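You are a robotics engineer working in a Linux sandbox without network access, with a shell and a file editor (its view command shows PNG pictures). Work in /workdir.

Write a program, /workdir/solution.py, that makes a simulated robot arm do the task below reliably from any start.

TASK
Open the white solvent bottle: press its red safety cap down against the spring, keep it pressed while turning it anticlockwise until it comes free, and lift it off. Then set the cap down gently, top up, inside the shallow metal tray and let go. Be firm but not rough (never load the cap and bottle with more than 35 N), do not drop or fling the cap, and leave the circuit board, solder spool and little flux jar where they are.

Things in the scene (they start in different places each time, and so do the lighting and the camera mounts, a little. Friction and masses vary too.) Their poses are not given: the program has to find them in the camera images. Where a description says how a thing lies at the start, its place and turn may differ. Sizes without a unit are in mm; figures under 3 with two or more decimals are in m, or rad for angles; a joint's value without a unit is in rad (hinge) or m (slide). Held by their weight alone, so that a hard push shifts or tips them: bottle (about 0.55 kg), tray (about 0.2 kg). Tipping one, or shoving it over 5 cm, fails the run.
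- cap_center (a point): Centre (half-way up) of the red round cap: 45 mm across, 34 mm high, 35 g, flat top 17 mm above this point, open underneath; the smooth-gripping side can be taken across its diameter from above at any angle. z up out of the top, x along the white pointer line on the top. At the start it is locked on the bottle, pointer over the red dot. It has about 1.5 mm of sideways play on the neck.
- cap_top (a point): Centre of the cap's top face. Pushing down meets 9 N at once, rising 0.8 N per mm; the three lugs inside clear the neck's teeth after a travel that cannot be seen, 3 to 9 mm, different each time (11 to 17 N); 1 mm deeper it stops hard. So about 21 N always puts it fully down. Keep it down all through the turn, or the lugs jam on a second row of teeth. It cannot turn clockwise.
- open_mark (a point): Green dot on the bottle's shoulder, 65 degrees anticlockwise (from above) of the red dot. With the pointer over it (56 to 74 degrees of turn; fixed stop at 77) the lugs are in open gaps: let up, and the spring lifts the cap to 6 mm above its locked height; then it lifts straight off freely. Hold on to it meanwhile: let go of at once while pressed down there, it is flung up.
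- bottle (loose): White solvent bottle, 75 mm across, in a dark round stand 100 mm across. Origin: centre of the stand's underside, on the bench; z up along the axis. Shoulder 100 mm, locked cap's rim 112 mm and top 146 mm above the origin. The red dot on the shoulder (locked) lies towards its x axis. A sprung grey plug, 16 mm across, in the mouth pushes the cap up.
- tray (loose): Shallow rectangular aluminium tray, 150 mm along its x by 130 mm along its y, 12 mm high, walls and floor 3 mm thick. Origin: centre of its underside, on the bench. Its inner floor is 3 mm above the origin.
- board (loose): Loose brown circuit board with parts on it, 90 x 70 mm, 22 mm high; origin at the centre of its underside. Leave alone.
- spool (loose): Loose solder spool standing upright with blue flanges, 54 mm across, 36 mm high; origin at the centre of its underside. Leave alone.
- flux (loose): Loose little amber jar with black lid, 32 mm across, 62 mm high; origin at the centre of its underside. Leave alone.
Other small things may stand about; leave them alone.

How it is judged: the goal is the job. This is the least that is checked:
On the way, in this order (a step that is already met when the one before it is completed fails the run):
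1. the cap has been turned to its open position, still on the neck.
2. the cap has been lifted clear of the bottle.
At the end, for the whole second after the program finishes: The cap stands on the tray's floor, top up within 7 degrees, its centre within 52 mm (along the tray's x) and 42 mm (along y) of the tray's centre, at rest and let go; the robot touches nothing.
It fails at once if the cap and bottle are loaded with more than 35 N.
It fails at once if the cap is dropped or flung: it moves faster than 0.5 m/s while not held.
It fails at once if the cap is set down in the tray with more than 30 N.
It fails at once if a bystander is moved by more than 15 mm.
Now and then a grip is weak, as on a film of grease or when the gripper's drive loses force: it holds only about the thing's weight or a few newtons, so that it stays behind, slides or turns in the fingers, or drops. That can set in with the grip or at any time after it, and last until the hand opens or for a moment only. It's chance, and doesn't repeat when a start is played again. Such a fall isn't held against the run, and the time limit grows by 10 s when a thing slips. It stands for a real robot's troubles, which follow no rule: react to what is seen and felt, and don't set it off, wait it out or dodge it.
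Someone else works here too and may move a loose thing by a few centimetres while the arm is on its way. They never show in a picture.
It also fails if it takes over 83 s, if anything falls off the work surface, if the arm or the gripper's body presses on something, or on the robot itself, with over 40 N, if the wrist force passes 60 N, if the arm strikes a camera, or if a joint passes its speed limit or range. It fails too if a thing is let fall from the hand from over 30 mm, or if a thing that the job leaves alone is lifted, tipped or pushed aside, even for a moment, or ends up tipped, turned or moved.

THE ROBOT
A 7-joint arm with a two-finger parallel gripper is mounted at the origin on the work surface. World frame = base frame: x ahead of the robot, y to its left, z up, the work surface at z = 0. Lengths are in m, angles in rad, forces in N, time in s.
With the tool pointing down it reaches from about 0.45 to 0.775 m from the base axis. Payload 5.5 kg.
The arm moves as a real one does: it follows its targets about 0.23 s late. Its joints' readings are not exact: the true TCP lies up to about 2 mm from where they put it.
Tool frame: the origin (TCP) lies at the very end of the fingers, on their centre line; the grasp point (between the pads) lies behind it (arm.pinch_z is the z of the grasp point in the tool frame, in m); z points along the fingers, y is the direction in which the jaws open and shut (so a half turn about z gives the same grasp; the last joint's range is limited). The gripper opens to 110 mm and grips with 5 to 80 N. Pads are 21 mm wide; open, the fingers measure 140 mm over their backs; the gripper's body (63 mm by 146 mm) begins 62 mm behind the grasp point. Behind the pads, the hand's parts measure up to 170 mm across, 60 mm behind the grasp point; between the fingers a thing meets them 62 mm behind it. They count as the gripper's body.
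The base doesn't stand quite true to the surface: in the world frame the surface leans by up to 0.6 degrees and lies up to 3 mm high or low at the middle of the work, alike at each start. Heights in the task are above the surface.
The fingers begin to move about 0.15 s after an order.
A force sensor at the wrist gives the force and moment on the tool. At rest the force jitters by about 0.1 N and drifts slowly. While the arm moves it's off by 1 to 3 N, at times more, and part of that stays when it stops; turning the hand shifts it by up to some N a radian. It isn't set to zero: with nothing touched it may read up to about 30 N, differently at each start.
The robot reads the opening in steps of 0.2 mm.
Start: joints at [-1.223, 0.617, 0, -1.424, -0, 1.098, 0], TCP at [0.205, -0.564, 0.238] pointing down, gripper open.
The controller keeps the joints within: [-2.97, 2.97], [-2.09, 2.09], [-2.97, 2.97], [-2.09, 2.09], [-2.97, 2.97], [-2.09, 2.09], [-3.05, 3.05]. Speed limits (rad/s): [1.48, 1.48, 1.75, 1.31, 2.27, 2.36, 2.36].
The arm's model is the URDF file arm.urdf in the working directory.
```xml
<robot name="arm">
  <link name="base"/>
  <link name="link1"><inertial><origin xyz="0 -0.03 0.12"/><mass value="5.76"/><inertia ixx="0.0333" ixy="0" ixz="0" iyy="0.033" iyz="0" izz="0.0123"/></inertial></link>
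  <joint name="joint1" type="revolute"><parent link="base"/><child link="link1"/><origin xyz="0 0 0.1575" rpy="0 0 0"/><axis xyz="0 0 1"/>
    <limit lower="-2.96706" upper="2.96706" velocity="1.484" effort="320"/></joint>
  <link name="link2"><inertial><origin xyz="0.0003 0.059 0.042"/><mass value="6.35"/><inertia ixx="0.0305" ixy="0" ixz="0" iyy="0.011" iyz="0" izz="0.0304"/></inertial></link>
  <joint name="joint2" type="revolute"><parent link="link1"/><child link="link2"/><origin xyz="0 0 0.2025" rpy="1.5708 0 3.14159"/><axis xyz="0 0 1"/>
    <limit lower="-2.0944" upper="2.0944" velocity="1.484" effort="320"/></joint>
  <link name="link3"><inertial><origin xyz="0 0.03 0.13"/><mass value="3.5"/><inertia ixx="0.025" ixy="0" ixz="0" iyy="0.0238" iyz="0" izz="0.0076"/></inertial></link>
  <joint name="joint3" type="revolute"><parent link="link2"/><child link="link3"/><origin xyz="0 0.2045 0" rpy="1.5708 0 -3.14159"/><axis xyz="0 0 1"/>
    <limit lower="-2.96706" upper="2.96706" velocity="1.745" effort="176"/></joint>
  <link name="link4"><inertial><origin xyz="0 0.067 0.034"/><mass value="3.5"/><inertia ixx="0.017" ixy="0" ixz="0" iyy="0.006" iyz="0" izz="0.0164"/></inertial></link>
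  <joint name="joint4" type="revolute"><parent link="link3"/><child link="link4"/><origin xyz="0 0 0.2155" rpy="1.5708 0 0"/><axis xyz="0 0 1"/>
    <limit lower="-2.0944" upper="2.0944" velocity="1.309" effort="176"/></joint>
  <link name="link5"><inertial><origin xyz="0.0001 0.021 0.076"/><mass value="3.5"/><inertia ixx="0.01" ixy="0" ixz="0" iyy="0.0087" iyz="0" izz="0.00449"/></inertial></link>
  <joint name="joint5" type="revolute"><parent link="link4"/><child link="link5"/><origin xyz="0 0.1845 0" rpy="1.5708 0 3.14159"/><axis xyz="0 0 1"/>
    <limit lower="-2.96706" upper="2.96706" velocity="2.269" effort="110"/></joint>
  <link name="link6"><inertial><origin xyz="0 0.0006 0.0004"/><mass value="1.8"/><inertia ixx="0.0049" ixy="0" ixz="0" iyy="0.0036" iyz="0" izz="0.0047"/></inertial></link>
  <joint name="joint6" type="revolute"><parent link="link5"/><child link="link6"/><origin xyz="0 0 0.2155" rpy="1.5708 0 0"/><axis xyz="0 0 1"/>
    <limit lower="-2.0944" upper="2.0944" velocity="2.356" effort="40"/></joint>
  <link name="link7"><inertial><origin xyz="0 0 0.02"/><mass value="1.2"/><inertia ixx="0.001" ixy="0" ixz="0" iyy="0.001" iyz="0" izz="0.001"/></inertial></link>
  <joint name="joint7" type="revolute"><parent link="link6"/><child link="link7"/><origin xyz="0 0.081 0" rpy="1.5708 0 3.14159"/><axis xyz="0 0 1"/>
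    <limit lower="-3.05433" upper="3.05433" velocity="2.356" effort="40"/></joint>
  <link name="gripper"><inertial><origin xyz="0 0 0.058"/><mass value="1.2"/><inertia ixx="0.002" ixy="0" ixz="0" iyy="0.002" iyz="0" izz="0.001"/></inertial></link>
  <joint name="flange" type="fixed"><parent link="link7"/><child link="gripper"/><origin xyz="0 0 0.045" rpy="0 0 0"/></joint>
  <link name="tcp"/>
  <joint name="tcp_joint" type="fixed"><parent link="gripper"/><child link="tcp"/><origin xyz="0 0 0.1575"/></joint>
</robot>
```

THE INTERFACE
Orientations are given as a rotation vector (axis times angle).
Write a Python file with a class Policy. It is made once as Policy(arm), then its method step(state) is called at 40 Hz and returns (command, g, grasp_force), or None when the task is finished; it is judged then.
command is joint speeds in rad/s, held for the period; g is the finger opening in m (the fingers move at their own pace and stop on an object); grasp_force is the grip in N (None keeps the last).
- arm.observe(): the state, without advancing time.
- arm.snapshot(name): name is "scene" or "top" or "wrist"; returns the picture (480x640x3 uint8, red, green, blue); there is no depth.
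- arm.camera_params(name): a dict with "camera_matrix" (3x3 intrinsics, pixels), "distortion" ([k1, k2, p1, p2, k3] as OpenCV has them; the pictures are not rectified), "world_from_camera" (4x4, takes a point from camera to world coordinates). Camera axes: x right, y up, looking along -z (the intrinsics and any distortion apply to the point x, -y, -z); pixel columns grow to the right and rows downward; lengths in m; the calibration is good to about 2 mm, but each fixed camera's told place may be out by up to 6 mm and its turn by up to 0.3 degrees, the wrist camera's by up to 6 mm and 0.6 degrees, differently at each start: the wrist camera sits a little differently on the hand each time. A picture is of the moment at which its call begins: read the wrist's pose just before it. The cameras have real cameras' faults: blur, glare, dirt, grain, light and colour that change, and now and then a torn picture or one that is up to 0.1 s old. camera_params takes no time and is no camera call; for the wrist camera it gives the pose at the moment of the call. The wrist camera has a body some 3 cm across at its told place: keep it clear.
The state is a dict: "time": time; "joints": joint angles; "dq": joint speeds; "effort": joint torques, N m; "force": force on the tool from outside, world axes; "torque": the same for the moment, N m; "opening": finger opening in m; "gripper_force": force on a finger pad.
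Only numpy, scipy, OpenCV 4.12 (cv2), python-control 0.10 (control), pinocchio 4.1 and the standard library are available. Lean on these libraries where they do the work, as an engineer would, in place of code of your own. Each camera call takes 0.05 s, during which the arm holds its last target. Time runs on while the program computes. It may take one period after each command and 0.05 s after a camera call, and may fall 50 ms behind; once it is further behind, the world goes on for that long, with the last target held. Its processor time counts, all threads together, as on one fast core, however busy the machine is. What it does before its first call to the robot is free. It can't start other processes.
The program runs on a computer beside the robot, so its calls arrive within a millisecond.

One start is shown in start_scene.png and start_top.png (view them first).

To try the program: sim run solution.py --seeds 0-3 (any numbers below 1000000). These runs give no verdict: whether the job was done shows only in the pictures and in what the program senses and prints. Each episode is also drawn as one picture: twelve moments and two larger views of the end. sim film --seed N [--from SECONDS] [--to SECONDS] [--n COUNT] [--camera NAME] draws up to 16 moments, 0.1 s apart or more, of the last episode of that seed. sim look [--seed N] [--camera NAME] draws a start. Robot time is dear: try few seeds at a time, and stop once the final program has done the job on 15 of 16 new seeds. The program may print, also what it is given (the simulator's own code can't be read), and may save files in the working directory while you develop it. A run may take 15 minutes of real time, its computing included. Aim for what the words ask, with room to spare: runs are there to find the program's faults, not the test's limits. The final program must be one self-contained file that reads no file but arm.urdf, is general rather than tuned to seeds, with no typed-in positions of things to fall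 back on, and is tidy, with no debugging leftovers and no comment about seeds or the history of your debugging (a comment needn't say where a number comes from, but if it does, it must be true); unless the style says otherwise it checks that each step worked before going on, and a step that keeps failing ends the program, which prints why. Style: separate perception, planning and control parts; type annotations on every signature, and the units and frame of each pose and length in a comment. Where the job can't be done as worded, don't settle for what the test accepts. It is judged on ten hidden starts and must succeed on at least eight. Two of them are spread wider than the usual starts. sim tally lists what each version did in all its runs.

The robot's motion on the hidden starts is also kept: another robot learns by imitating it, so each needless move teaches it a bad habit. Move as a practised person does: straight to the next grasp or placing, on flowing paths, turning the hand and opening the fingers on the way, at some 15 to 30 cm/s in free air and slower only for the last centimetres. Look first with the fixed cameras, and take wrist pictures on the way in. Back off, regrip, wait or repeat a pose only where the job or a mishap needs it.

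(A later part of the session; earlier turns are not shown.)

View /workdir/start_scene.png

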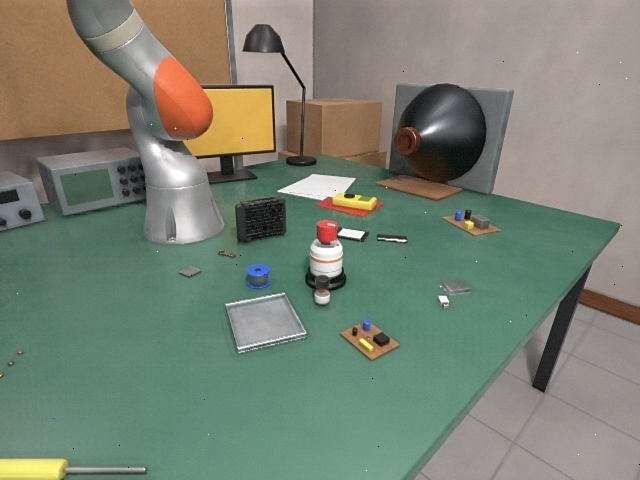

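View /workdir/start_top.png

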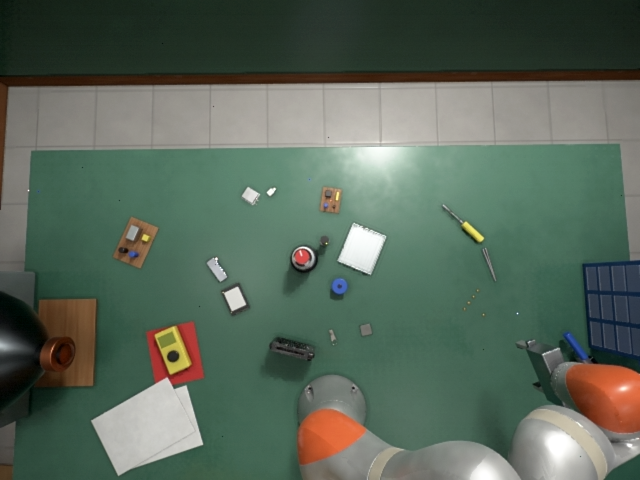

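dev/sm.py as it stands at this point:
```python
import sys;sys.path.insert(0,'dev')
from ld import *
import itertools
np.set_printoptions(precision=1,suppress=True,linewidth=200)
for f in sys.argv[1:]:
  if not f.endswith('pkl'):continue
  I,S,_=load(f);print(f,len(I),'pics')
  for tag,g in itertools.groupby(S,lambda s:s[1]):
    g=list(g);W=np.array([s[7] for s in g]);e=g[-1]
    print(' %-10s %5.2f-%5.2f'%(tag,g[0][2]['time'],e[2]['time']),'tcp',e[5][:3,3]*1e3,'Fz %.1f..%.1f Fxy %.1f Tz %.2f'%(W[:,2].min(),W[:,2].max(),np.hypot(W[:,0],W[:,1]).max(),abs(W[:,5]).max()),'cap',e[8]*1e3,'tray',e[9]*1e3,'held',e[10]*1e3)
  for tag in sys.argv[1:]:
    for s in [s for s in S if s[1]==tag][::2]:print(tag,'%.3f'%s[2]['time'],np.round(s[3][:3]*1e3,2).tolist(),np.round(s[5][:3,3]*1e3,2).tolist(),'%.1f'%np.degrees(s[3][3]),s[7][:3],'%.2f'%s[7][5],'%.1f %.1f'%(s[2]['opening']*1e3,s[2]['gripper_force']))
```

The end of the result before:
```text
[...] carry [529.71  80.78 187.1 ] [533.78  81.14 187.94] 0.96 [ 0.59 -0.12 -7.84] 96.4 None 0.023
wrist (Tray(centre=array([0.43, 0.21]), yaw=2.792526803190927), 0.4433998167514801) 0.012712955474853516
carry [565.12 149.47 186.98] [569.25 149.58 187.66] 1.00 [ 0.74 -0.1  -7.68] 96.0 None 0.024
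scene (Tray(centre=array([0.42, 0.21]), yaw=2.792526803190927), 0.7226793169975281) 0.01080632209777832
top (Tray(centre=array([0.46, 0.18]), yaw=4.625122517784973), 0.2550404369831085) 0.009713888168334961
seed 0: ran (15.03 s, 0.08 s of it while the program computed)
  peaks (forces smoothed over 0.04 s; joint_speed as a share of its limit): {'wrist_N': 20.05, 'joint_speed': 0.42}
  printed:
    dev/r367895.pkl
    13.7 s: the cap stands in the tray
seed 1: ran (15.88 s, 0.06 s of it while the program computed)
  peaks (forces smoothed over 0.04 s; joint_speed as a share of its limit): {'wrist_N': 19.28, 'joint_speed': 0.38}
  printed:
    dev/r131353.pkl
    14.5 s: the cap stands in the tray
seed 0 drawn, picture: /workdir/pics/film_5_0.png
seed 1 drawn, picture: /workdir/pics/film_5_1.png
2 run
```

```bash
cd /workdir; python3 dev/sm.py dev/r367895.pkl; python3 dev/sm.py dev/r131353.pkl reach_cap press turn lift_cap carry set_down release
```

View /workdir/pics/film_5_0.png

```text
dev/r367895.pkl 24 pics
 reach_cap   0.00- 4.18 tcp [535.3  70.6 124.7] Fz -19.3..-16.3 Fxy 14.4 Tz 0.12 cap [535.2  70.6 129.2] tray [ 585.8 -179.3] held [0. 0. 0.]
 grip_cap    4.26- 4.66 tcp [535.3  70.6 123.2] Fz -0.1..2.0 Fxy 0.5 Tz 0.00 cap [535.2  70.6 129.2] tray [ 585.8 -179.3] held [0. 0. 0.]
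 press       4.68- 6.48 tcp [535.3  70.6 116.7] Fz 2.0..13.7 Fxy 3.1 Tz 0.01 cap [535.2  70.6 129.2] tray [ 585.8 -179.3] held [ 0.1 -0.  -6. ]
 turn        6.51- 8.23 tcp [535.4  70.6 116.9] Fz 13.1..21.5 Fxy 4.0 Tz 0.10 cap [535.2  70.6 129.2] tray [ 585.8 -179.3] held [ 0.1 -0.  -6. ]
 lift_cap    8.26- 9.23 tcp [535.   70.6 144.5] Fz -1.4..13.8 Fxy 1.9 Tz 0.12 cap [535.2  70.6 129.2] tray [ 585.8 -179.3] held [ 0.1 -0.  -6. ]
 carry       9.26-10.81 tcp [ 584.2 -168.8   65.5] Fz -2.2..2.4 Fxy 3.5 Tz 0.12 cap [535.2  70.6 129.2] tray [ 585.8 -179.3] held [ 0.1 -0.  -6. ]
 set_down   10.83-12.51 tcp [ 585.7 -179.2   14.2] Fz -1.9..2.1 Fxy 2.1 Tz 0.12 cap [535.2  70.6 129.2] tray [ 585.8 -179.3] held [ 0.1 -0.  -6. ]
 release    12.53-12.73 tcp [ 585.8 -179.2   14. ] Fz 0.1..11.7 Fxy 3.3 Tz 0.12 cap [ 585.7 -179.2   20.1] tray [ 585.8 -179.3] held [ 0.1 -0.  -6. ]
 rise_to    12.76-13.66 tcp [ 585.8 -179.2   70.4] Fz -1.0..1.4 Fxy 1.3 Tz 0.12 cap [ 585.7 -179.2   20.1] tray [ 585.8 -179.3] held [ 0.1 -0.  -6. ]
dev/r131353.pkl 24 pics
 reach_cap   0.00- 3.13 tcp [ 534.5 -277.2  124.5] Fz -6.5..-2.0 Fxy 12.6 Tz 0.03 cap [ 534.5 -277.2  128.7] tray [617.6 257.3] held [0. 0. 0.]
 grip_cap    3.16- 3.56 tcp [ 534.5 -277.2  122.8] Fz -0.5..2.9 Fxy 1.0 Tz 0.02 cap [ 534.5 -277.2  128.7] tray [617.6 257.3] held [0. 0. 0.]
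 press       3.58- 6.28 tcp [ 534.5 -277.2  114.3] Fz 2.8..15.6 Fxy 3.1 Tz 0.01 cap [ 534.5 -277.2  128.7] tray [617.6 257.3] held [ 0.  -0.  -5.9]
 turn        6.31- 8.06 tcp [ 534.5 -277.3  114.6] Fz 13.9..20.7 Fxy 3.4 Tz 0.13 cap [ 534.5 -277.2  128.7] tray [617.6 257.3] held [ 0.  -0.  -5.9]
 lift_cap    8.08- 9.13 tcp [ 534.1 -277.   143.9] Fz -1.6..15.4 Fxy 2.0 Tz 0.15 cap [ 534.5 -277.2  128.7] tray [617.6 257.3] held [ 0.  -0.  -5.9]
 carry       9.16-11.71 tcp [617.9 236.6  61.6] Fz -1.7..2.3 Fxy 3.6 Tz 0.15 cap [ 534.5 -277.2  128.7] tray [619.2 247.1] held [ 0.  -0.  -5.9]
 set_down   11.73-13.36 tcp [619.2 247.   13.7] Fz -1.3..0.8 Fxy 1.4 Tz 0.15 cap [ 534.5 -277.2  128.7] tray [619.2 247.1] held [ 0.  -0.  -5.9]
 release    13.38-13.58 tcp [619.2 247.   13.4] Fz 0.3..9.1 Fxy 1.9 Tz 0.15 cap [619.2 247.   19.5] tray [619.2 247.1] held [ 0.  -0.  -5.9]
 rise_to    13.61-14.51 tcp [619.3 247.   69.9] Fz -1.9..1.8 Fxy 1.2 Tz 0.15 cap [619.2 247.   19.5] tray [619.2 247.1] held [ 0.  -0.  -5.9]
reach_cap 0.000 [204.92, -563.72, 237.52] [204.5, -564.1, 237.51] -69.9 [  1.6 -10.   -4.6] -0.02 110.6 0.0
reach_cap 0.258 [215.84, -553.99, 237.75] [204.51, -564.09, 237.52] -66.2 [ 1.4 -9.9 -4.6] -0.02 110.6 0.0
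reach_cap 0.308 [222.14, -548.38, 237.85] [204.92, -563.73, 237.51] -64.8 [ -0.2 -11.3  -4.4] -0.03 110.6 0.0
reach_cap 0.408 [241.03, -531.54, 237.99] [209.73, -559.44, 237.57] -62.3 [  1.6 -10.2  -4. ] -0.01 110.2 0.0
reach_cap 0.458 [251.49, -522.22, 238.0] [213.29, -556.36, 237.67] -61.6 [ -1.8 -12.4  -4.6] -0.01 110.0 0.0
reach_cap 0.508 [261.94, -512.91, 238.0] [219.29, -551.18, 237.74] -61.0 [ -0.3 -10.3  -3.6] -0.01 110.0 0.0
reach_cap 0.608 [282.84, -494.28, 238.0] [235.69, -537.16, 237.89] -60.2 [ 2.6 -8.4 -5.2] 0.00 110.0 0.0
reach_cap 0.658 [293.29, -484.96, 238.0] [243.57, -530.27, 237.95] -60.1 [  1.  -10.8  -5.2] 0.00 110.0 0.0
reach_cap 0.708 [303.74, -475.65, 238.0] [252.24, -522.66, 237.99] -60.0 [  0.  -11.2  -6. ] 0.01 110.0 0.0
reach_cap 0.758 [314.19, -466.34, 238.0] [262.55, -513.75, 238.01] -59.9 [ 1.2 -9.7 -6.1] 0.01 110.0 0.0
reach_cap 0.808 [324.65, -457.02, 238.0] [273.38, -504.34, 238.03] -59.9 [  1.8 -10.3  -4.2] 0.01 110.0 0.0
reach_cap 0.858 [335.1, -447.71, 238.0] [284.23, -494.82, 238.04] -59.9 [ 1.  -9.8 -5.5] 0.01 110.0 0.0
reach_cap 0.908 [345.55, -438.39, 238.0] [295.0, -485.31, 238.05] -59.9 [ 1.5 -9.  -5.5] 0.01 110.0 0.0
reach_cap 0.958 [355.98, -429.09, 237.27] [305.68, -475.82, 238.05] -59.8 [  2.7 -10.   -5.3] 0.01 110.0 0.0
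reach_cap 1.008 [366.35, -419.85, 235.54] [316.29, -466.38, 238.03] -59.8 [  1.2 -10.4  -3.8] 0.01 110.0 0.0
reach_cap 1.058 [376.67, -410.66, 233.26] [326.85, -456.99, 237.89] -59.8 [  0.6 -10.5  -3.6] 0.01 110.0 0.0
reach_cap 1.108 [386.93, -401.51, 230.6] [337.34, -447.64, 237.44] -59.8 [ 0.8 -9.5 -4.6] 0.02 110.0 0.0
reach_cap 1.158 [397.15, -392.4, 227.68] [347.79, -438.34, 236.56] -59.8 [  0.5 -10.6  -5.5] 0.01 110.0 0.0
reach_cap 1.208 [407.34, -383.32, 224.57] [358.21, -429.12, 235.26] -59.8 [ 2.  -9.7 -5.3] 0.02 110.0 0.0
reach_cap 1.258 [417.5, -374.26, 221.3] [368.51, -419.86, 233.48] -59.8 [ 1.7 -9.  -4.5] 0.01 110.0 0.0
reach_cap 1.358 [437.78, -356.19, 214.52] [388.14, -402.16, 229.18] -59.8 [ 3.6 -8.7 -4.4] 0.01 110.0 0.0
reach_cap 1.408 [447.89, -347.18, 210.97] [396.75, -394.39, 226.98] -59.8 [  0.6 -10.9  -4.1] 0.01 110.0 0.0
reach_cap 1.458 [457.98, -338.18, 207.33] [406.68, -385.68, 224.17] -59.8 [ 1.8 -9.3 -5.1] 0.02 110.0 0.0
reach_cap 1.558 [478.44, -321.73, 199.29] [427.81, -366.96, 217.64] -59.8 [ 2.8 -8.5 -4.9] 0.02 110.0 0.0
reach_cap 1.608 [487.46, -314.71, 195.29] [436.91, -358.66, 214.62] -59.8 [-0.  -8.1 -5.4] 0.01 110.0 0.0
reach_cap 1.658 [495.45, -308.51, 191.49] [446.49, -350.46, 211.23] -59.8 [ 0.3 -9.2 -4.8] 0.01 110.0 0.0
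reach_cap 1.708 [502.63, -302.93, 188.01] [457.0, -341.74, 207.43] -59.8 [  1.3 -10.   -5.1] 0.01 110.0 0.0
reach_cap 1.808 [515.27, -293.05, 181.33] [476.22, -325.71, 199.75] -59.8 [ 2.8 -7.6 -4.3] 0.02 110.0 0.0
reach_cap 1.858 [519.99, -289.37, 178.77] [484.04, -319.22, 196.36] -59.8 [ 1.1 -9.6 -2. ] 0.02 100.9 0.0
reach_cap 1.908 [523.99, -286.24, 176.23] [492.04, -312.79, 192.73] -59.8 [ 2.7 -9.  -3.8] 0.01 84.7 0.0
reach_cap 2.008 [530.39, -281.17, 170.53] [505.99, -301.35, 185.93] -59.8 [ 3.1 -9.1 -5.7] 0.01 73.5 0.0
reach_cap 2.058 [532.3, -279.65, 168.52] [511.38, -296.96, 183.1] -59.8 [ 1.1 -9.7 -4.2] 0.01 72.6 0.0
reach_cap 2.108 [533.73, -278.51, 166.61] [516.42, -292.88, 180.01] -59.8 [ 1.9 -8.9 -5. ] 0.01 72.2 0.0
reach_cap 2.208 [535.04, -277.49, 158.31] [524.51, -286.2, 174.26] -59.8 [ 3.2 -8.5 -5.4] 0.01 72.0 0.0
reach_cap 2.258 [535.21, -277.36, 153.87] [527.32, -283.85, 171.94] -59.8 [ 2.8 -8.7 -3.8] 0.01 72.0 0.0
reach_cap 2.308 [535.3, -277.29, 150.87] [529.63, -282.07, 169.14] -59.8 [ 2.8 -9.4 -3.2] 0.02 72.0 0.0
reach_cap 2.358 [535.36, -277.25, 147.87] [531.35, -280.67, 165.55] -59.8 [ 2.2 -9.5 -4. ] 0.01 72.0 0.0
reach_cap 2.458 [534.88, -277.25, 141.87] [533.44, -278.86, 158.4] -59.8 [ 1.8 -9.7 -5.2] 0.01 72.0 0.0
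reach_cap 2.508 [534.83, -277.26, 138.87] [534.06, -278.35, 155.33] -59.8 [ 1.8 -9.1 -3.8] 0.01 72.0 0.0
reach_cap 2.558 [534.79, -277.26, 135.87] [534.44, -278.01, 152.02] -59.8 [ 1.9 -9.2 -5.1] 0.01 72.0 0.0
reach_cap 2.658 [534.57, -277.26, 129.88] [534.69, -277.59, 145.55] -59.8 [ 1.9 -9.9 -4.4] 0.02 72.0 0.0
reach_cap 2.708 [534.55, -277.26, 127.43] [534.76, -277.49, 142.74] -59.8 [  1.9 -10.5  -3.7] 0.01 72.0 0.0
reach_cap 2.758 [534.53, -277.26, 125.59] [534.78, -277.44, 139.62] -59.8 [  1.4 -10.1  -3.7] 0.01 72.0 0.0
reach_cap 2.858 [534.52, -277.23, 123.33] [534.65, -277.33, 133.67] -59.8 [ 1.9 -9.6 -5.5] 0.01 72.0 0.0
reach_cap 2.908 [534.52, -277.23, 122.9] [534.63, -277.3, 131.32] -59.8 [  1.5 -10.1  -4.7] 0.01 72.0 0.0
reach_cap 2.958 [534.52, -277.22, 122.65] [534.6, -277.29, 129.18] -59.8 [  1.  -10.1  -4.7] 0.01 72.0 0.0
reach_cap 3.058 [534.51, -277.2, 122.67] [534.54, -277.25, 125.98] -59.8 [  1.8 -10.2  -4.9] 0.02 72.0 0.0
reach_cap 3.108 [534.51, -277.2, 122.68] [534.52, -277.24, 124.95] -59.8 [  1.8 -10.   -5. ] 0.01 72.0 0.0
press 3.583 [534.51, -277.2, 122.47] [534.53, -277.2, 122.8] -59.8 [-1.   0.4  2.8] 0.01 44.7 45.0
press 3.683 [534.51, -277.2, 121.57] [534.54, -277.2, 122.8] -59.8 [-0.8  0.5  3.5] 0.01 44.7 45.0
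press 3.733 [534.51, -277.2, 121.12] [534.54, -277.21, 122.75] -59.8 [-1.7  0.7  5.5] 0.01 44.7 45.0
press 3.783 [534.5, -277.2, 120.67] [534.55, -277.22, 122.61] -59.8 [-2.4  1.1  8.9] -0.00 44.7 45.0
press 3.833 [534.49, -277.19, 120.22] [534.58, -277.24, 122.38] -59.8 [-2.4  1.2  9.1] -0.00 44.7 45.0
press 3.883 [534.48, -277.19, 119.77] [534.58, -277.24, 122.04] -59.8 [-2.3  1.1  9.4] -0.01 44.7 45.0
press 3.933 [534.46, -277.18, 119.62] [534.58, -277.24, 121.66] -59.8 [-2.9  1.3  9.5] 0.00 44.7 45.0
press 3.983 [534.45, -277.17, 119.47] [534.58, -277.23, 121.28] -59.8 [-2.6  1.4  9.9] -0.00 44.7 45.0
press 4.033 [534.44, -277.17, 119.32] [534.58, -277.23, 120.91] -59.8 [-2.5  1.  10.1] 0.00 44.7 45.0
press 4.083 [534.43, -277.16, 119.17] [534.57, -277.24, 120.6] -59.8 [-2.5  1.1 10.6] 0.00 44.7 45.0
press 4.133 [534.42, -277.16, 119.02] [534.57, -277.23, 120.34] -59.8 [-2.4  1.2 10.4] -0.00 44.7 45.0
press 4.183 [534.4, -277.15, 118.87] [534.57, -277.23, 120.11] -59.8 [-2.4  1.1 10.8] 0.00 44.7 45.0
press 4.233 [534.4, -277.15, 118.72] [534.56, -277.24, 119.9] -59.8 [-2.3  0.8 11.1] 0.00 44.7 45.0
press 4.283 [534.39, -277.14, 118.57] [534.56, -277.23, 119.72] -59.8 [-2.4  1.2 10.8] -0.00 44.7 45.0
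press 4.333 [534.38, -277.14, 118.42] [534.55, -277.23, 119.55] -59.8 [-2.3  1.2 11.3] 0.00 44.7 45.0
press 4.383 [534.37, -277.13, 118.27] [534.55, -277.23, 119.38] -59.8 [-2.2  1.2 11.4] 0.00 44.7 45.0
press 4.433 [534.36, -277.13, 118.12] [534.55, -277.24, 119.23] -59.8 [-2.3  1.  11.6] 0.00 44.7 45.0
press 4.483 [534.35, -277.13, 117.97] [534.55, -277.23, 119.08] -59.8 [-2.3  1.  11.7] 0.00 44.7 45.0
press 4.533 [534.34, -277.12, 117.82] [534.55, -277.23, 118.93] -59.8 [-2.2  1.1 11.6] 0.00 44.7 45.0
press 4.583 [534.33, -277.12, 117.67] [534.54, -277.22, 118.77] -59.8 [-2.1  1.  12. ] -0.01 44.7 45.0
press 4.633 [534.32, -277.11, 117.52] [534.54, -277.22, 118.63] -59.8 [-1.8  1.1 11.8] 0.00 44.7 45.0
press 4.683 [534.32, -277.11, 117.37] [534.54, -277.22, 118.49] -59.8 [-1.9  1.1 12. ] 0.00 44.7 45.0
press 4.733 [534.31, -277.11, 117.22] [534.54, -277.23, 118.35] -59.8 [-2.1  0.8 12.2] 0.00 44.7 45.0
press 4.783 [534.31, -277.11, 117.07] [534.53, -277.22, 118.19] -59.8 [-2.   1.  12.1] -0.00 44.7 45.0
press 4.833 [534.3, -277.1, 116.92] [534.54, -277.22, 118.06] -59.8 [-2.   0.9 12.5] 0.00 44.7 45.0
press 4.883 [534.29, -277.1, 116.78] [534.53, -277.23, 117.91] -59.8 [-2.   0.8 12.4] 0.00 44.7 45.0
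press 4.933 [534.29, -277.1, 116.63] [534.54, -277.22, 117.77] -59.8 [-2.1  0.9 12.8] 0.00 44.7 45.0
press 4.983 [534.28, -277.1, 116.49] [534.53, -277.22, 117.62] -59.8 [-2.2  0.4 13. ] 0.00 44.7 45.0
press 5.033 [534.27, -277.09, 116.35] [534.53, -277.22, 117.47] -59.8 [-1.9  0.7 12.9] 0.00 44.7 45.0
press 5.083 [534.27, -277.09, 116.21] [534.53, -277.22, 117.34] -59.8 [-2.1  1.1 13.1] 0.00 44.7 45.0
press 5.133 [534.26, -277.09, 116.08] [534.52, -277.22, 117.2] -59.8 [-1.6  0.9 13.3] 0.01 44.7 45.0
press 5.183 [534.26, -277.09, 115.94] [534.53, -277.23, 117.07] -59.8 [-1.9  0.9 13.5] 0.00 44.7 45.0
press 5.233 [534.25, -277.09, 115.8] [534.52, -277.23, 116.93] -59.8 [-1.8  1.  13.5] 0.00 44.7 45.0
press 5.283 [534.25, -277.08, 115.67] [534.52, -277.23, 116.79] -59.8 [-1.9  0.9 13.4] 0.00 44.7 45.0
press 5.333 [534.24, -277.08, 115.53] [534.52, -277.22, 116.65] -59.8 [-2.   1.  13.5] 0.00 44.7 45.0
press 5.383 [534.24, -277.08, 115.4] [534.52, -277.22, 116.52] -59.8 [-1.9  0.7 13.9] 0.01 44.7 45.0
press 5.433 [534.23, -277.08, 115.27] [534.52, -277.22, 116.39] -59.8 [-1.6  0.7 13.9] 0.00 44.7 45.0
press 5.483 [534.23, -277.08, 115.14] [534.52, -277.23, 116.26] -59.8 [-1.8  1.  13.9] 0.00 44.7 45.0
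press 5.533 [534.23, -277.07, 115.01] [534.51, -277.23, 116.13] -59.8 [-1.6  0.7 14.4] 0.00 44.7 45.0
press 5.583 [534.22, -277.07, 114.88] [534.51, -277.23, 116.0] -59.8 [-1.9  0.8 14.4] 0.01 44.7 45.0
press 5.633 [534.22, -277.07, 114.76] [534.51, -277.22, 115.87] -59.8 [-1.5  0.9 14.3] 0.00 44.7 45.0
press 5.683 [534.22, -277.07, 114.63] [534.51, -277.22, 115.74] -59.8 [-1.8  0.7 14.3] -0.00 44.7 45.0
press 5.733 [534.21, -277.07, 114.51] [534.51, -277.22, 115.62] -59.8 [-1.9  0.8 14.5] 0.00 44.7 45.0
press 5.783 [534.21, -277.07, 114.38] [534.51, -277.22, 115.49] -59.8 [-1.7  0.7 14.4] 0.01 44.7 45.0
press 5.833 [534.2, -277.06, 114.26] [534.51, -277.22, 115.37] -59.8 [-1.8  0.6 14.8] 0.00 44.7 45.0
press 5.883 [534.2, -277.06, 114.13] [534.51, -277.21, 115.24] -59.8 [-1.9  0.7 14.7] 0.00 44.7 45.0
press 5.933 [534.19, -277.06, 114.01] [534.51, -277.21, 115.12] -59.8 [-1.8  0.6 14.7] 0.01 44.7 45.0
press 5.983 [534.19, -277.06, 113.89] [534.51, -277.22, 115.0] -59.8 [-2.1  0.5 15. ] 0.01 44.7 45.0
press 6.033 [534.18, -277.06, 113.77] [534.51, -277.23, 114.88] -59.8 [-2.   0.4 15.3] 0.00 44.7 45.0
press 6.083 [534.18, -277.06, 113.65] [534.5, -277.22, 114.75] -59.8 [-1.7  0.5 15.3] -0.00 44.7 45.0
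press 6.133 [534.18, -277.05, 113.53] [534.5, -277.22, 114.64] -59.8 [-1.6  0.9 15.3] 0.00 44.7 45.0
press 6.183 [534.17, -277.05, 113.42] [534.5, -277.21, 114.52] -59.8 [-1.8  0.6 15.4] 0.00 44.7 45.0
press 6.233 [534.17, -277.05, 113.3] [534.5, -277.22, 114.4] -59.8 [-1.8  0.8 15.2] 0.00 44.7 45.0
press 6.283 [534.16, -277.05, 113.19] [534.5, -277.23, 114.29] -59.8 [-1.9  0.7 15.3] 0.01 44.7 45.0
turn 6.308 [534.16, -277.05, 114.24] [534.5, -277.22, 114.24] -59.7 [-2.1  0.8 18. ] 0.00 44.7 45.0
turn 6.358 [534.14, -277.04, 114.24] [534.51, -277.23, 114.2] -59.0 [-3.   1.5 20.7] 0.00 44.7 45.0
turn 6.408 [534.13, -277.03, 114.23] [534.49, -277.22, 114.24] -57.7 [-2.5  0.9 17.1] -0.00 44.7 45.0
turn 6.458 [534.12, -277.03, 114.23] [534.46, -277.21, 114.29] -55.8 [-2.3  0.8 15.3] -0.00 44.7 45.0
turn 6.508 [534.12, -277.03, 114.22] [534.49, -277.23, 114.41] -53.4 [-1.4  0.3 15.4] -0.01 44.7 45.0
turn 6.558 [534.12, -277.03, 114.21] [534.51, -277.25, 114.52] -50.8 [-0.6  0.1 15.3] -0.02 44.7 45.0
turn 6.608 [534.12, -277.03, 114.2] [534.53, -277.26, 114.6] -48.2 [-0.7  0.  14.8] -0.01 44.7 45.0
turn 6.658 [534.12, -277.03, 114.19] [534.55, -277.27, 114.66] -45.7 [-0.8 -0.5 15. ] -0.01 44.7 45.0
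turn 6.708 [534.12, -277.03, 114.19] [534.54, -277.27, 114.7] -43.1 [-1.3 -1.2 16. ] -0.00 44.7 45.0
turn 6.758 [534.12, -277.03, 114.18] [534.54, -277.27, 114.72] -40.5 [-0.4 -0.2 15.5] 0.01 44.7 45.0
turn 6.808 [534.12, -277.03, 114.17] [534.54, -277.27, 114.73] -37.9 [-0.5  0.2 14.2] 0.01 44.7 45.0
turn 6.858 [534.12, -277.03, 114.16] [534.55, -277.26, 114.74] -35.3 [-0.3  0.6 14.8] 0.02 44.7 45.0
turn 6.908 [534.12, -277.03, 114.15] [534.53, -277.27, 114.74] -32.8 [-1.  -0.3 14.8] 0.02 44.7 45.0
turn 6.958 [534.12, -277.03, 114.14] [534.53, -277.27, 114.73] -30.2 [-1.4  0.5 15.2] 0.03 44.7 45.0
turn 7.008 [534.12, -277.03, 114.13] [534.54, -277.27, 114.74] -27.6 [-0.8 -0.4 14.9] 0.04 44.7 45.0
turn 7.058 [534.12, -277.03, 114.13] [534.53, -277.27, 114.73] -25.0 [-0.4 -0.2 14.7] 0.05 44.7 45.0
turn 7.108 [534.12, -277.03, 114.12] [534.53, -277.27, 114.72] -22.5 [-0.7  0.9 15.5] 0.05 44.7 45.0
turn 7.158 [534.12, -277.03, 114.11] [534.53, -277.27, 114.72] -19.9 [-0.8  0.9 14.8] 0.06 44.7 45.0
turn 7.208 [534.12, -277.03, 114.1] [534.53, -277.27, 114.71] -17.3 [-0.8 -0.2 14.6] 0.07 44.7 45.0
turn 7.258 [534.12, -277.03, 114.09] [534.53, -277.26, 114.7] -14.7 [-0.6 -0.5 14.8] 0.07 44.7 45.0
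turn 7.308 [534.12, -277.03, 114.08] [534.53, -277.27, 114.69] -12.1 [-0.8 -0.4 15.4] 0.08 44.7 45.0
turn 7.358 [534.12, -277.03, 114.08] [534.53, -277.26, 114.68] -9.6 [-1.4 -0.2 15.6] 0.09 44.7 45.0
turn 7.408 [534.12, -277.03, 114.07] [534.53, -277.28, 114.68] -7.0 [-0.7 -0.7 15.3] 0.09 44.7 45.0
turn 7.458 [534.12, -277.03, 114.06] [534.53, -277.27, 114.67] -4.6 [-0.  -0.2 16. ] 0.10 44.7 45.0
turn 7.508 [534.12, -277.03, 114.05] [534.53, -277.27, 114.66] -2.5 [-0.6 -0.6 15.6] 0.10 44.7 45.0
turn 7.558 [534.12, -277.03, 114.05] [534.53, -277.27, 114.65] -0.6 [-0.7 -0.3 14.8] 0.11 44.7 45.0
turn 7.608 [534.12, -277.03, 114.04] [534.53, -277.27, 114.64] 1.0 [-0.6  0.1 14.7] 0.11 44.7 45.0
turn 7.658 [534.12, -277.03, 114.03] [534.54, -277.27, 114.64] 2.3 [-1.1 -0.5 15.6] 0.12 44.7 45.0
turn 7.708 [534.12, -277.03, 114.02] [534.53, -277.27, 114.62] 3.4 [-0.2  0.1 15.3] 0.12 44.7 45.0
turn 7.758 [534.12, -277.03, 114.01] [534.53, -277.27, 114.62] 4.3 [-0.3 -0.9 15.9] 0.12 44.7 45.0
turn 7.808 [534.12, -277.03, 114.01] [534.54, -277.27, 114.62] 5.0 [-0.6  0.5 15.7] 0.13 44.7 45.0
turn 7.858 [534.12, -277.03, 114.0] [534.53, -277.27, 114.6] 5.5 [-0.8  0.2 15. ] 0.13 44.7 45.0
turn 7.908 [534.12, -277.03, 113.99] [534.52, -277.27, 114.59] 5.8 [-0.7 -0.2 15.4] 0.12 44.7 45.0
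turn 7.958 [534.12, -277.03, 113.98] [534.5, -277.28, 114.58] 6.1 [-0.5  0.1 15.2] 0.13 44.7 45.0
turn 8.008 [534.12, -277.03, 113.98] [534.5, -277.28, 114.58] 6.3 [-1.2  0.1 15.5] 0.13 44.7 45.0
turn 8.058 [534.12, -277.03, 113.97] [534.48, -277.29, 114.56] 6.4 [-1.5  0.5 15.5] 0.12 44.7 45.0
lift_cap 8.083 [534.12, -277.03, 114.53] [534.48, -277.3, 114.56] 6.4 [-1.1 -0.2 15.4] 0.13 44.7 45.0
lift_cap 8.183 [534.12, -277.03, 117.03] [534.47, -277.3, 114.54] 6.4 [-0.8 -0.2 15.1] 0.13 44.7 45.0
lift_cap 8.233 [534.12, -277.03, 118.28] [534.44, -277.29, 114.69] 6.4 [-1. -0. 14.] 0.13 44.7 45.0
lift_cap 8.283 [534.12, -277.03, 119.53] [534.44, -277.29, 115.22] 6.4 [-1.3 -0.2 14.1] 0.13 44.7 45.0
lift_cap 8.333 [534.12, -277.03, 120.78] [534.43, -277.3, 116.03] 6.4 [-1.  -0.6 13.5] 0.12 44.7 45.0
lift_cap 8.383 [534.12, -277.03, 122.03] [534.44, -277.29, 116.97] 6.4 [-0.8 -0.7 13.2] 0.13 44.7 45.0
lift_cap 8.433 [534.12, -277.03, 123.28] [534.44, -277.3, 118.02] 6.4 [-0.4 -0.4 11.9] 0.12 44.7 45.0
lift_cap 8.483 [534.12, -277.03, 124.53] [534.43, -277.29, 119.12] 6.4 [-0.1 -0.6 10.6] 0.13 44.7 45.0
lift_cap 8.533 [534.12, -277.03, 125.78] [534.44, -277.3, 120.28] 6.4 [-0.2 -0.9 10.2] 0.13 44.7 45.0
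lift_cap 8.583 [534.12, -277.03, 127.03] [534.44, -277.3, 121.45] 6.4 [ 0.3 -0.8  9. ] 0.13 44.7 45.0
lift_cap 8.633 [534.12, -277.03, 128.28] [534.43, -277.28, 122.63] 6.4 [ 0.4 -1.   8.4] 0.13 44.7 45.0
lift_cap 8.683 [534.12, -277.03, 129.53] [534.43, -277.28, 123.84] 6.4 [ 0.9 -1.3  7.1] 0.14 44.7 45.0
lift_cap 8.733 [534.12, -277.04, 130.78] [534.42, -277.27, 125.04] 6.4 [ 1.4 -1.5  6. ] 0.15 44.7 45.0
lift_cap 8.783 [534.12, -277.04, 132.03] [534.39, -277.25, 126.25] 6.4 [ 0.8 -1.1  5.2] 0.14 44.7 45.0
lift_cap 8.833 [534.12, -277.04, 134.96] [534.35, -277.24, 127.45] 6.4 [ 0.5 -1.1  4.8] 0.14 44.7 45.0
lift_cap 8.883 [534.12, -277.04, 140.15] [534.3, -277.21, 128.68] 6.4 [ 0.3 -1.1  2.7] 0.14 44.7 45.0
lift_cap 8.933 [534.12, -277.04, 146.15] [534.14, -277.11, 130.11] 6.4 [-0.8 -0.2 -1.6] 0.14 44.7 45.0
lift_cap 8.983 [534.12, -277.04, 152.15] [534.07, -277.03, 132.31] 6.4 [-0.4  0.3 -1.3] 0.15 44.7 45.0
lift_cap 9.033 [534.12, -277.04, 158.15] [534.07, -277.01, 135.45] 6.4 [-0.  -0.2 -1.3] 0.14 44.7 45.0
lift_cap 9.083 [534.12, -277.04, 164.15] [534.1, -277.02, 139.38] 6.4 [-0.1 -0.1 -0.9] 0.14 44.7 45.0
lift_cap 9.133 [534.12, -277.04, 170.15] [534.13, -277.04, 143.93] 6.4 [-0.5  0.4 -0.4] 0.14 44.7 45.0
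carry 9.158 [534.21, -276.49, 173.04] [534.16, -277.05, 146.39] 6.4 [-0.3  0.4 -0.2] 0.14 44.7 45.0
carry 9.208 [534.63, -273.8, 178.36] [534.2, -277.07, 151.57] 6.4 [-0.1  0.2  0.4] 0.14 44.7 45.0
carry 9.258 [535.37, -269.03, 182.86] [534.25, -276.96, 156.99] 6.4 [0.  0.1 0.1] 0.14 44.7 45.0
carry 9.308 [536.42, -262.36, 186.23] [534.36, -276.4, 162.46] 6.4 [-0.1 -0.4 -0.2] 0.14 44.7 45.0
carry 9.358 [537.74, -253.9, 188.25] [534.6, -274.95, 167.78] 6.4 [-0.6 -1.5  0.2] 0.15 44.7 45.0
carry 9.408 [539.32, -243.75, 188.81] [535.05, -272.3, 172.73] 6.4 [-0.6 -0.6 -0.1] 0.14 44.7 45.0
carry 9.458 [541.17, -231.94, 187.87] [535.72, -268.22, 177.02] 6.4 [-0.7 -0.7 -0.1] 0.14 44.7 45.0
carry 9.508 [543.26, -218.54, 185.83] [536.61, -262.61, 180.43] 6.4 [-0.8 -1.4  0.5] 0.14 44.7 45.0
carry 9.558 [545.4, -204.81, 184.14] [537.87, -255.44, 182.86] 6.4 [ 0.  -0.7  1.4] 0.14 44.7 45.0
carry 9.608 [547.56, -191.03, 182.94] [539.37, -246.69, 184.17] 6.4 [-1.  -0.8  0.9] 0.14 44.7 45.0
carry 9.658 [549.71, -177.23, 182.12] [541.08, -236.52, 184.58] 6.4 [-0.5 -1.6  0.4] 0.14 44.7 45.0
carry 9.708 [551.87, -163.4, 181.59] [542.95, -225.26, 184.42] 6.4 [-0.1 -0.3  0.9] 0.14 44.7 45.0
carry 9.758 [554.03, -149.57, 181.27] [544.96, -213.21, 183.96] 6.4 [ 0.  -0.5  0.7] 0.14 44.7 45.0
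carry 9.808 [556.19, -135.74, 181.07] [547.04, -200.6, 183.4] 6.4 [ 0.7 -1.   1.2] 0.14 44.7 45.0
carry 9.858 [558.35, -121.91, 180.96] [549.16, -187.61, 182.85] 6.4 [ 0.3 -0.4  0.4] 0.14 44.7 45.0
carry 9.908 [560.51, -108.08, 180.89] [551.3, -174.34, 182.36] 6.4 [-0.2 -0.  -0.4] 0.14 44.7 45.0
carry 9.958 [562.68, -94.25, 180.85] [553.45, -160.89, 181.95] 6.4 [-0.8  0.3 -0.5] 0.14 44.7 45.0
carry 10.008 [564.84, -80.42, 180.83] [555.61, -147.34, 181.64] 6.4 [0.1 0.4 0. ] 0.14 44.7 45.0
carry 10.058 [567.0, -66.58, 180.82] [557.78, -133.69, 181.4] 6.4 [0.7 0.7 0.5] 0.15 44.7 45.0
carry 10.108 [569.16, -52.75, 180.81] [560.01, -120.01, 181.28] 6.4 [0.2 0.3 0.8] 0.15 44.7 45.0
carry 10.158 [571.32, -38.92, 180.81] [562.12, -106.27, 181.12] 6.4 [-0.7  0.1  0.7] 0.14 44.7 45.0
carry 10.208 [573.48, -25.1, 180.29] [564.27, -92.51, 181.01] 6.4 [ 0.1 -0.2  1.4] 0.15 44.7 45.0
carry 10.258 [575.62, -11.39, 178.49] [566.42, -78.72, 180.95] 6.4 [ 0.7 -0.3  1.4] 0.14 44.7 45.0
carry 10.308 [577.74, 2.22, 176.0] [568.59, -64.96, 180.8] 6.4 [ 1.3 -0.9  0.4] 0.14 44.7 45.0
carry 10.358 [579.86, 15.75, 173.07] [570.77, -51.19, 180.35] 6.4 [0.7 0.  1. ] 0.14 44.7 45.0
carry 10.408 [581.96, 29.2, 169.83] [572.96, -37.48, 179.45] 6.4 [-0.  -0.1  0.1] 0.14 44.7 45.0
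carry 10.458 [584.05, 42.6, 166.35] [575.09, -23.8, 178.05] 6.4 [0.1 0.1 0.9] 0.15 44.7 45.0
carry 10.508 [586.14, 55.95, 162.69] [577.21, -10.18, 176.16] 6.4 [ 0.9 -1.  -0.1] 0.14 44.7 45.0
carry 10.558 [588.22, 69.27, 158.88] [579.33, 3.38, 173.85] 6.4 [-0.3 -0.8 -0.9] 0.14 44.7 45.0
carry 10.708 [593.92, 101.99, 147.86] [584.51, 39.22, 166.25] 6.4 [-0.1  1.6  0.5] 0.15 44.7 45.0
carry 10.758 [596.2, 115.08, 143.45] [585.86, 48.05, 164.05] 6.4 [-1.9 -2.6  0.4] 0.15 44.7 45.0
carry 10.858 [600.76, 141.25, 134.61] [590.12, 72.16, 157.02] 6.4 [-0.8  2.3  0.2] 0.14 44.7 45.0
carry 10.908 [603.04, 154.32, 130.13] [592.2, 84.2, 153.26] 6.4 [-0.2 -1.4  1.5] 0.15 44.7 45.0
carry 10.958 [605.23, 166.91, 125.49] [594.74, 97.77, 148.92] 6.4 [-0.2  0.1  2.3] 0.14 44.7 45.0
carry 11.058 [609.21, 189.74, 116.41] [599.67, 125.9, 139.64] 6.4 [-1.3  2.4  0.1] 0.14 44.7 45.0
carry 11.108 [610.89, 199.4, 112.08] [601.55, 137.99, 135.51] 6.4 [-1.3 -0.1  1. ] 0.15 44.7 45.0
carry 11.158 [612.36, 207.81, 107.82] [603.73, 149.97, 131.21] 6.4 [-0.  -0.7 -0.6] 0.14 44.7 45.0
carry 11.208 [613.66, 215.29, 101.91] [605.94, 162.54, 126.53] 6.4 [-0.1  0.9  0.7] 0.14 44.7 45.0
carry 11.308 [615.94, 228.34, 87.22] [609.5, 184.93, 117.3] 6.4 [-0.4  3.6 -0.1] 0.14 44.7 45.0
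carry 11.358 [616.75, 233.02, 78.43] [611.0, 193.84, 112.86] 6.4 [0.4 0.5 1.8] 0.15 44.7 45.0
carry 11.408 [617.4, 236.74, 69.47] [612.56, 202.64, 107.1] 6.4 [ 0.7  1.  -0.6] 0.14 44.7 45.0
carry 11.508 [618.41, 242.53, 51.93] [614.85, 217.76, 93.39] 6.4 [ 0.2  0.9 -1.6] 0.14 44.7 45.0
carry 11.558 [618.68, 244.1, 44.23] [615.79, 223.45, 86.63] 6.4 [-0.2  0.2  1.9] 0.14 44.7 45.0
carry 11.608 [618.87, 245.19, 37.49] [616.74, 228.62, 78.55] 6.4 [-0.9  0.9  0.2] 0.14 44.7 45.0
carry 11.708 [619.12, 246.58, 26.08] [617.86, 236.58, 61.61] 6.4 [-0.   0.3 -1.7] 0.14 44.7 45.0
set_down 11.733 [619.15, 246.79, 23.84] [618.0, 238.0, 57.89] 6.4 [ 0.   0.4 -1.3] 0.15 44.7 45.0
set_down 11.783 [619.18, 246.98, 21.02] [618.36, 240.37, 51.07] 6.4 [ 0.6  0.9 -0. ] 0.15 45.4 6.0
set_down 11.833 [619.19, 246.99, 20.21] [618.69, 242.26, 44.23] 6.4 [-0.   0.7  0.4] 0.14 45.4 6.0
set_down 11.883 [619.19, 246.99, 19.84] [618.86, 243.7, 38.0] 6.4 [-0.7  1.2 -0.3] 0.14 45.4 6.0
set_down 11.933 [619.19, 246.99, 19.59] [618.91, 244.73, 32.81] 6.4 [ 0.2  0.3 -0.7] 0.14 45.4 6.0
set_down 11.983 [619.19, 246.99, 19.34] [618.94, 245.44, 28.85] 6.4 [ 0.3 -0.3 -1.2] 0.14 45.4 6.0
set_down 12.033 [619.19, 246.99, 19.09] [619.0, 245.94, 25.96] 6.4 [ 0.4  0.2 -0.6] 0.15 45.4 6.0
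set_down 12.083 [619.19, 246.99, 18.84] [619.05, 246.27, 23.88] 6.4 [ 0.2  0.3 -1.2] 0.14 45.4 6.0
set_down 12.133 [619.19, 246.99, 18.59] [619.08, 246.51, 22.37] 6.4 [-0.3  0.4 -0.6] 0.14 45.4 6.0
set_down 12.183 [619.19, 246.99, 18.34] [619.11, 246.67, 21.26] 6.4 [-0.2  0.4 -0.2] 0.14 45.4 6.0
set_down 12.233 [619.19, 246.99, 18.09] [619.13, 246.78, 20.44] 6.4 [-0.4  0.6 -0.2] 0.14 45.4 6.0
set_down 12.283 [619.19, 246.99, 17.84] [619.15, 246.85, 19.81] 6.4 [-0.1  0.3 -0.3] 0.14 45.4 6.0
set_down 12.333 [619.19, 246.99, 17.59] [619.15, 246.89, 19.29] 6.4 [-0. -0. -0.] 0.14 45.4 6.0
set_down 12.383 [619.19, 246.99, 17.34] [619.17, 246.93, 18.88] 6.4 [-0.1  0.1 -0.2] 0.14 45.4 6.0
set_down 12.433 [619.19, 246.99, 17.09] [619.16, 246.94, 18.51] 6.4 [-0.2 -0.   0.1] 0.15 45.4 6.0
set_down 12.483 [619.19, 246.99, 16.84] [619.17, 246.96, 18.19] 6.4 [-0.5  0.2  0.2] 0.14 45.4 6.0
set_down 12.533 [619.19, 246.99, 16.59] [619.17, 246.97, 17.88] 6.4 [-0.3  0.2  0.1] 0.15 45.4 6.0
set_down 12.583 [619.19, 246.99, 16.34] [619.18, 246.98, 17.61] 6.4 [-0.1  0.5 -0.2] 0.14 45.4 6.0
set_down 12.633 [619.19, 246.99, 16.09] [619.18, 246.99, 17.34] 6.4 [-0.3  0.3  0.5] 0.14 45.4 6.0
set_down 12.683 [619.19, 246.99, 15.84] [619.18, 246.98, 17.07] 6.4 [-0.2  0.3  0.3] 0.14 45.4 6.0
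set_down 12.733 [619.19, 246.99, 15.59] [619.17, 246.99, 16.81] 6.4 [-0.3  0.2  0.4] 0.14 45.4 6.0
set_down 12.783 [619.19, 246.99, 15.34] [619.18, 246.98, 16.55] 6.4 [-0.4  0.4  0.2] 0.14 45.4 6.0
set_down 12.833 [619.19, 246.99, 15.09] [619.18, 246.98, 16.3] 6.4 [-0.3  0.3  0. ] 0.14 45.4 6.0
set_down 12.883 [619.19, 246.99, 14.84] [619.18, 246.99, 16.04] 6.4 [-0.   0.3  0.2] 0.14 45.4 6.0
set_down 12.933 [619.19, 246.99, 14.59] [619.18, 246.98, 15.79] 6.4 [-0.1  0.5  0.1] 0.15 45.4 6.0
set_down 12.983 [619.19, 246.99, 14.34] [619.18, 246.98, 15.55] 6.4 [-0.   0.2 -0. ] 0.14 45.4 6.0
set_down 13.033 [619.19, 246.99, 14.09] [619.18, 246.99, 15.29] 6.4 [-0.1  0.4  0.2] 0.14 45.4 6.0
set_down 13.083 [619.19, 246.99, 13.84] [619.18, 246.99, 15.04] 6.4 [-0.3  0.5  0.1] 0.15 45.4 6.0
set_down 13.133 [619.19, 246.99, 13.59] [619.18, 246.99, 14.79] 6.4 [-0.2  0.3  0.4] 0.14 45.4 6.0
set_down 13.183 [619.19, 246.99, 13.34] [619.18, 246.98, 14.54] 6.4 [-0.1  0.4  0.2] 0.14 45.4 6.0
set_down 13.233 [619.19, 246.99, 13.09] [619.18, 246.99, 14.29] 6.4 [-0.1  0.2  0.1] 0.14 45.4 6.0
set_down 13.283 [619.19, 246.99, 12.84] [619.17, 247.0, 14.04] 6.4 [-0.   0.5  0.1] 0.14 45.4 6.0
set_down 13.333 [619.19, 246.99, 12.59] [619.18, 246.99, 13.79] 6.4 [-0.1  0.5  0.1] 0.14 45.4 6.0
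release 13.383 [619.19, 246.99, 13.57] [619.2, 246.99, 13.57] 6.4 [-1.   0.4  4.7] 0.14 45.4 6.0
release 13.433 [619.19, 246.99, 13.57] [619.25, 247.02, 13.46] 6.4 [-1.9 -0.2  8.9] 0.14 45.4 6.0
release 13.483 [619.19, 246.99, 13.57] [619.3, 247.04, 13.47] 6.4 [-1.7 -0.5  8.3] 0.14 45.4 6.0
release 13.533 [619.19, 246.99, 13.57] [619.3, 247.04, 13.52] 6.4 [-1.4 -0.1  6.9] 0.14 45.4 6.0
release 13.583 [619.19, 246.99, 13.57] [619.24, 247.01, 13.44] 6.4 [-0.5  0.2  0.3] 0.14 54.5 0.0
```

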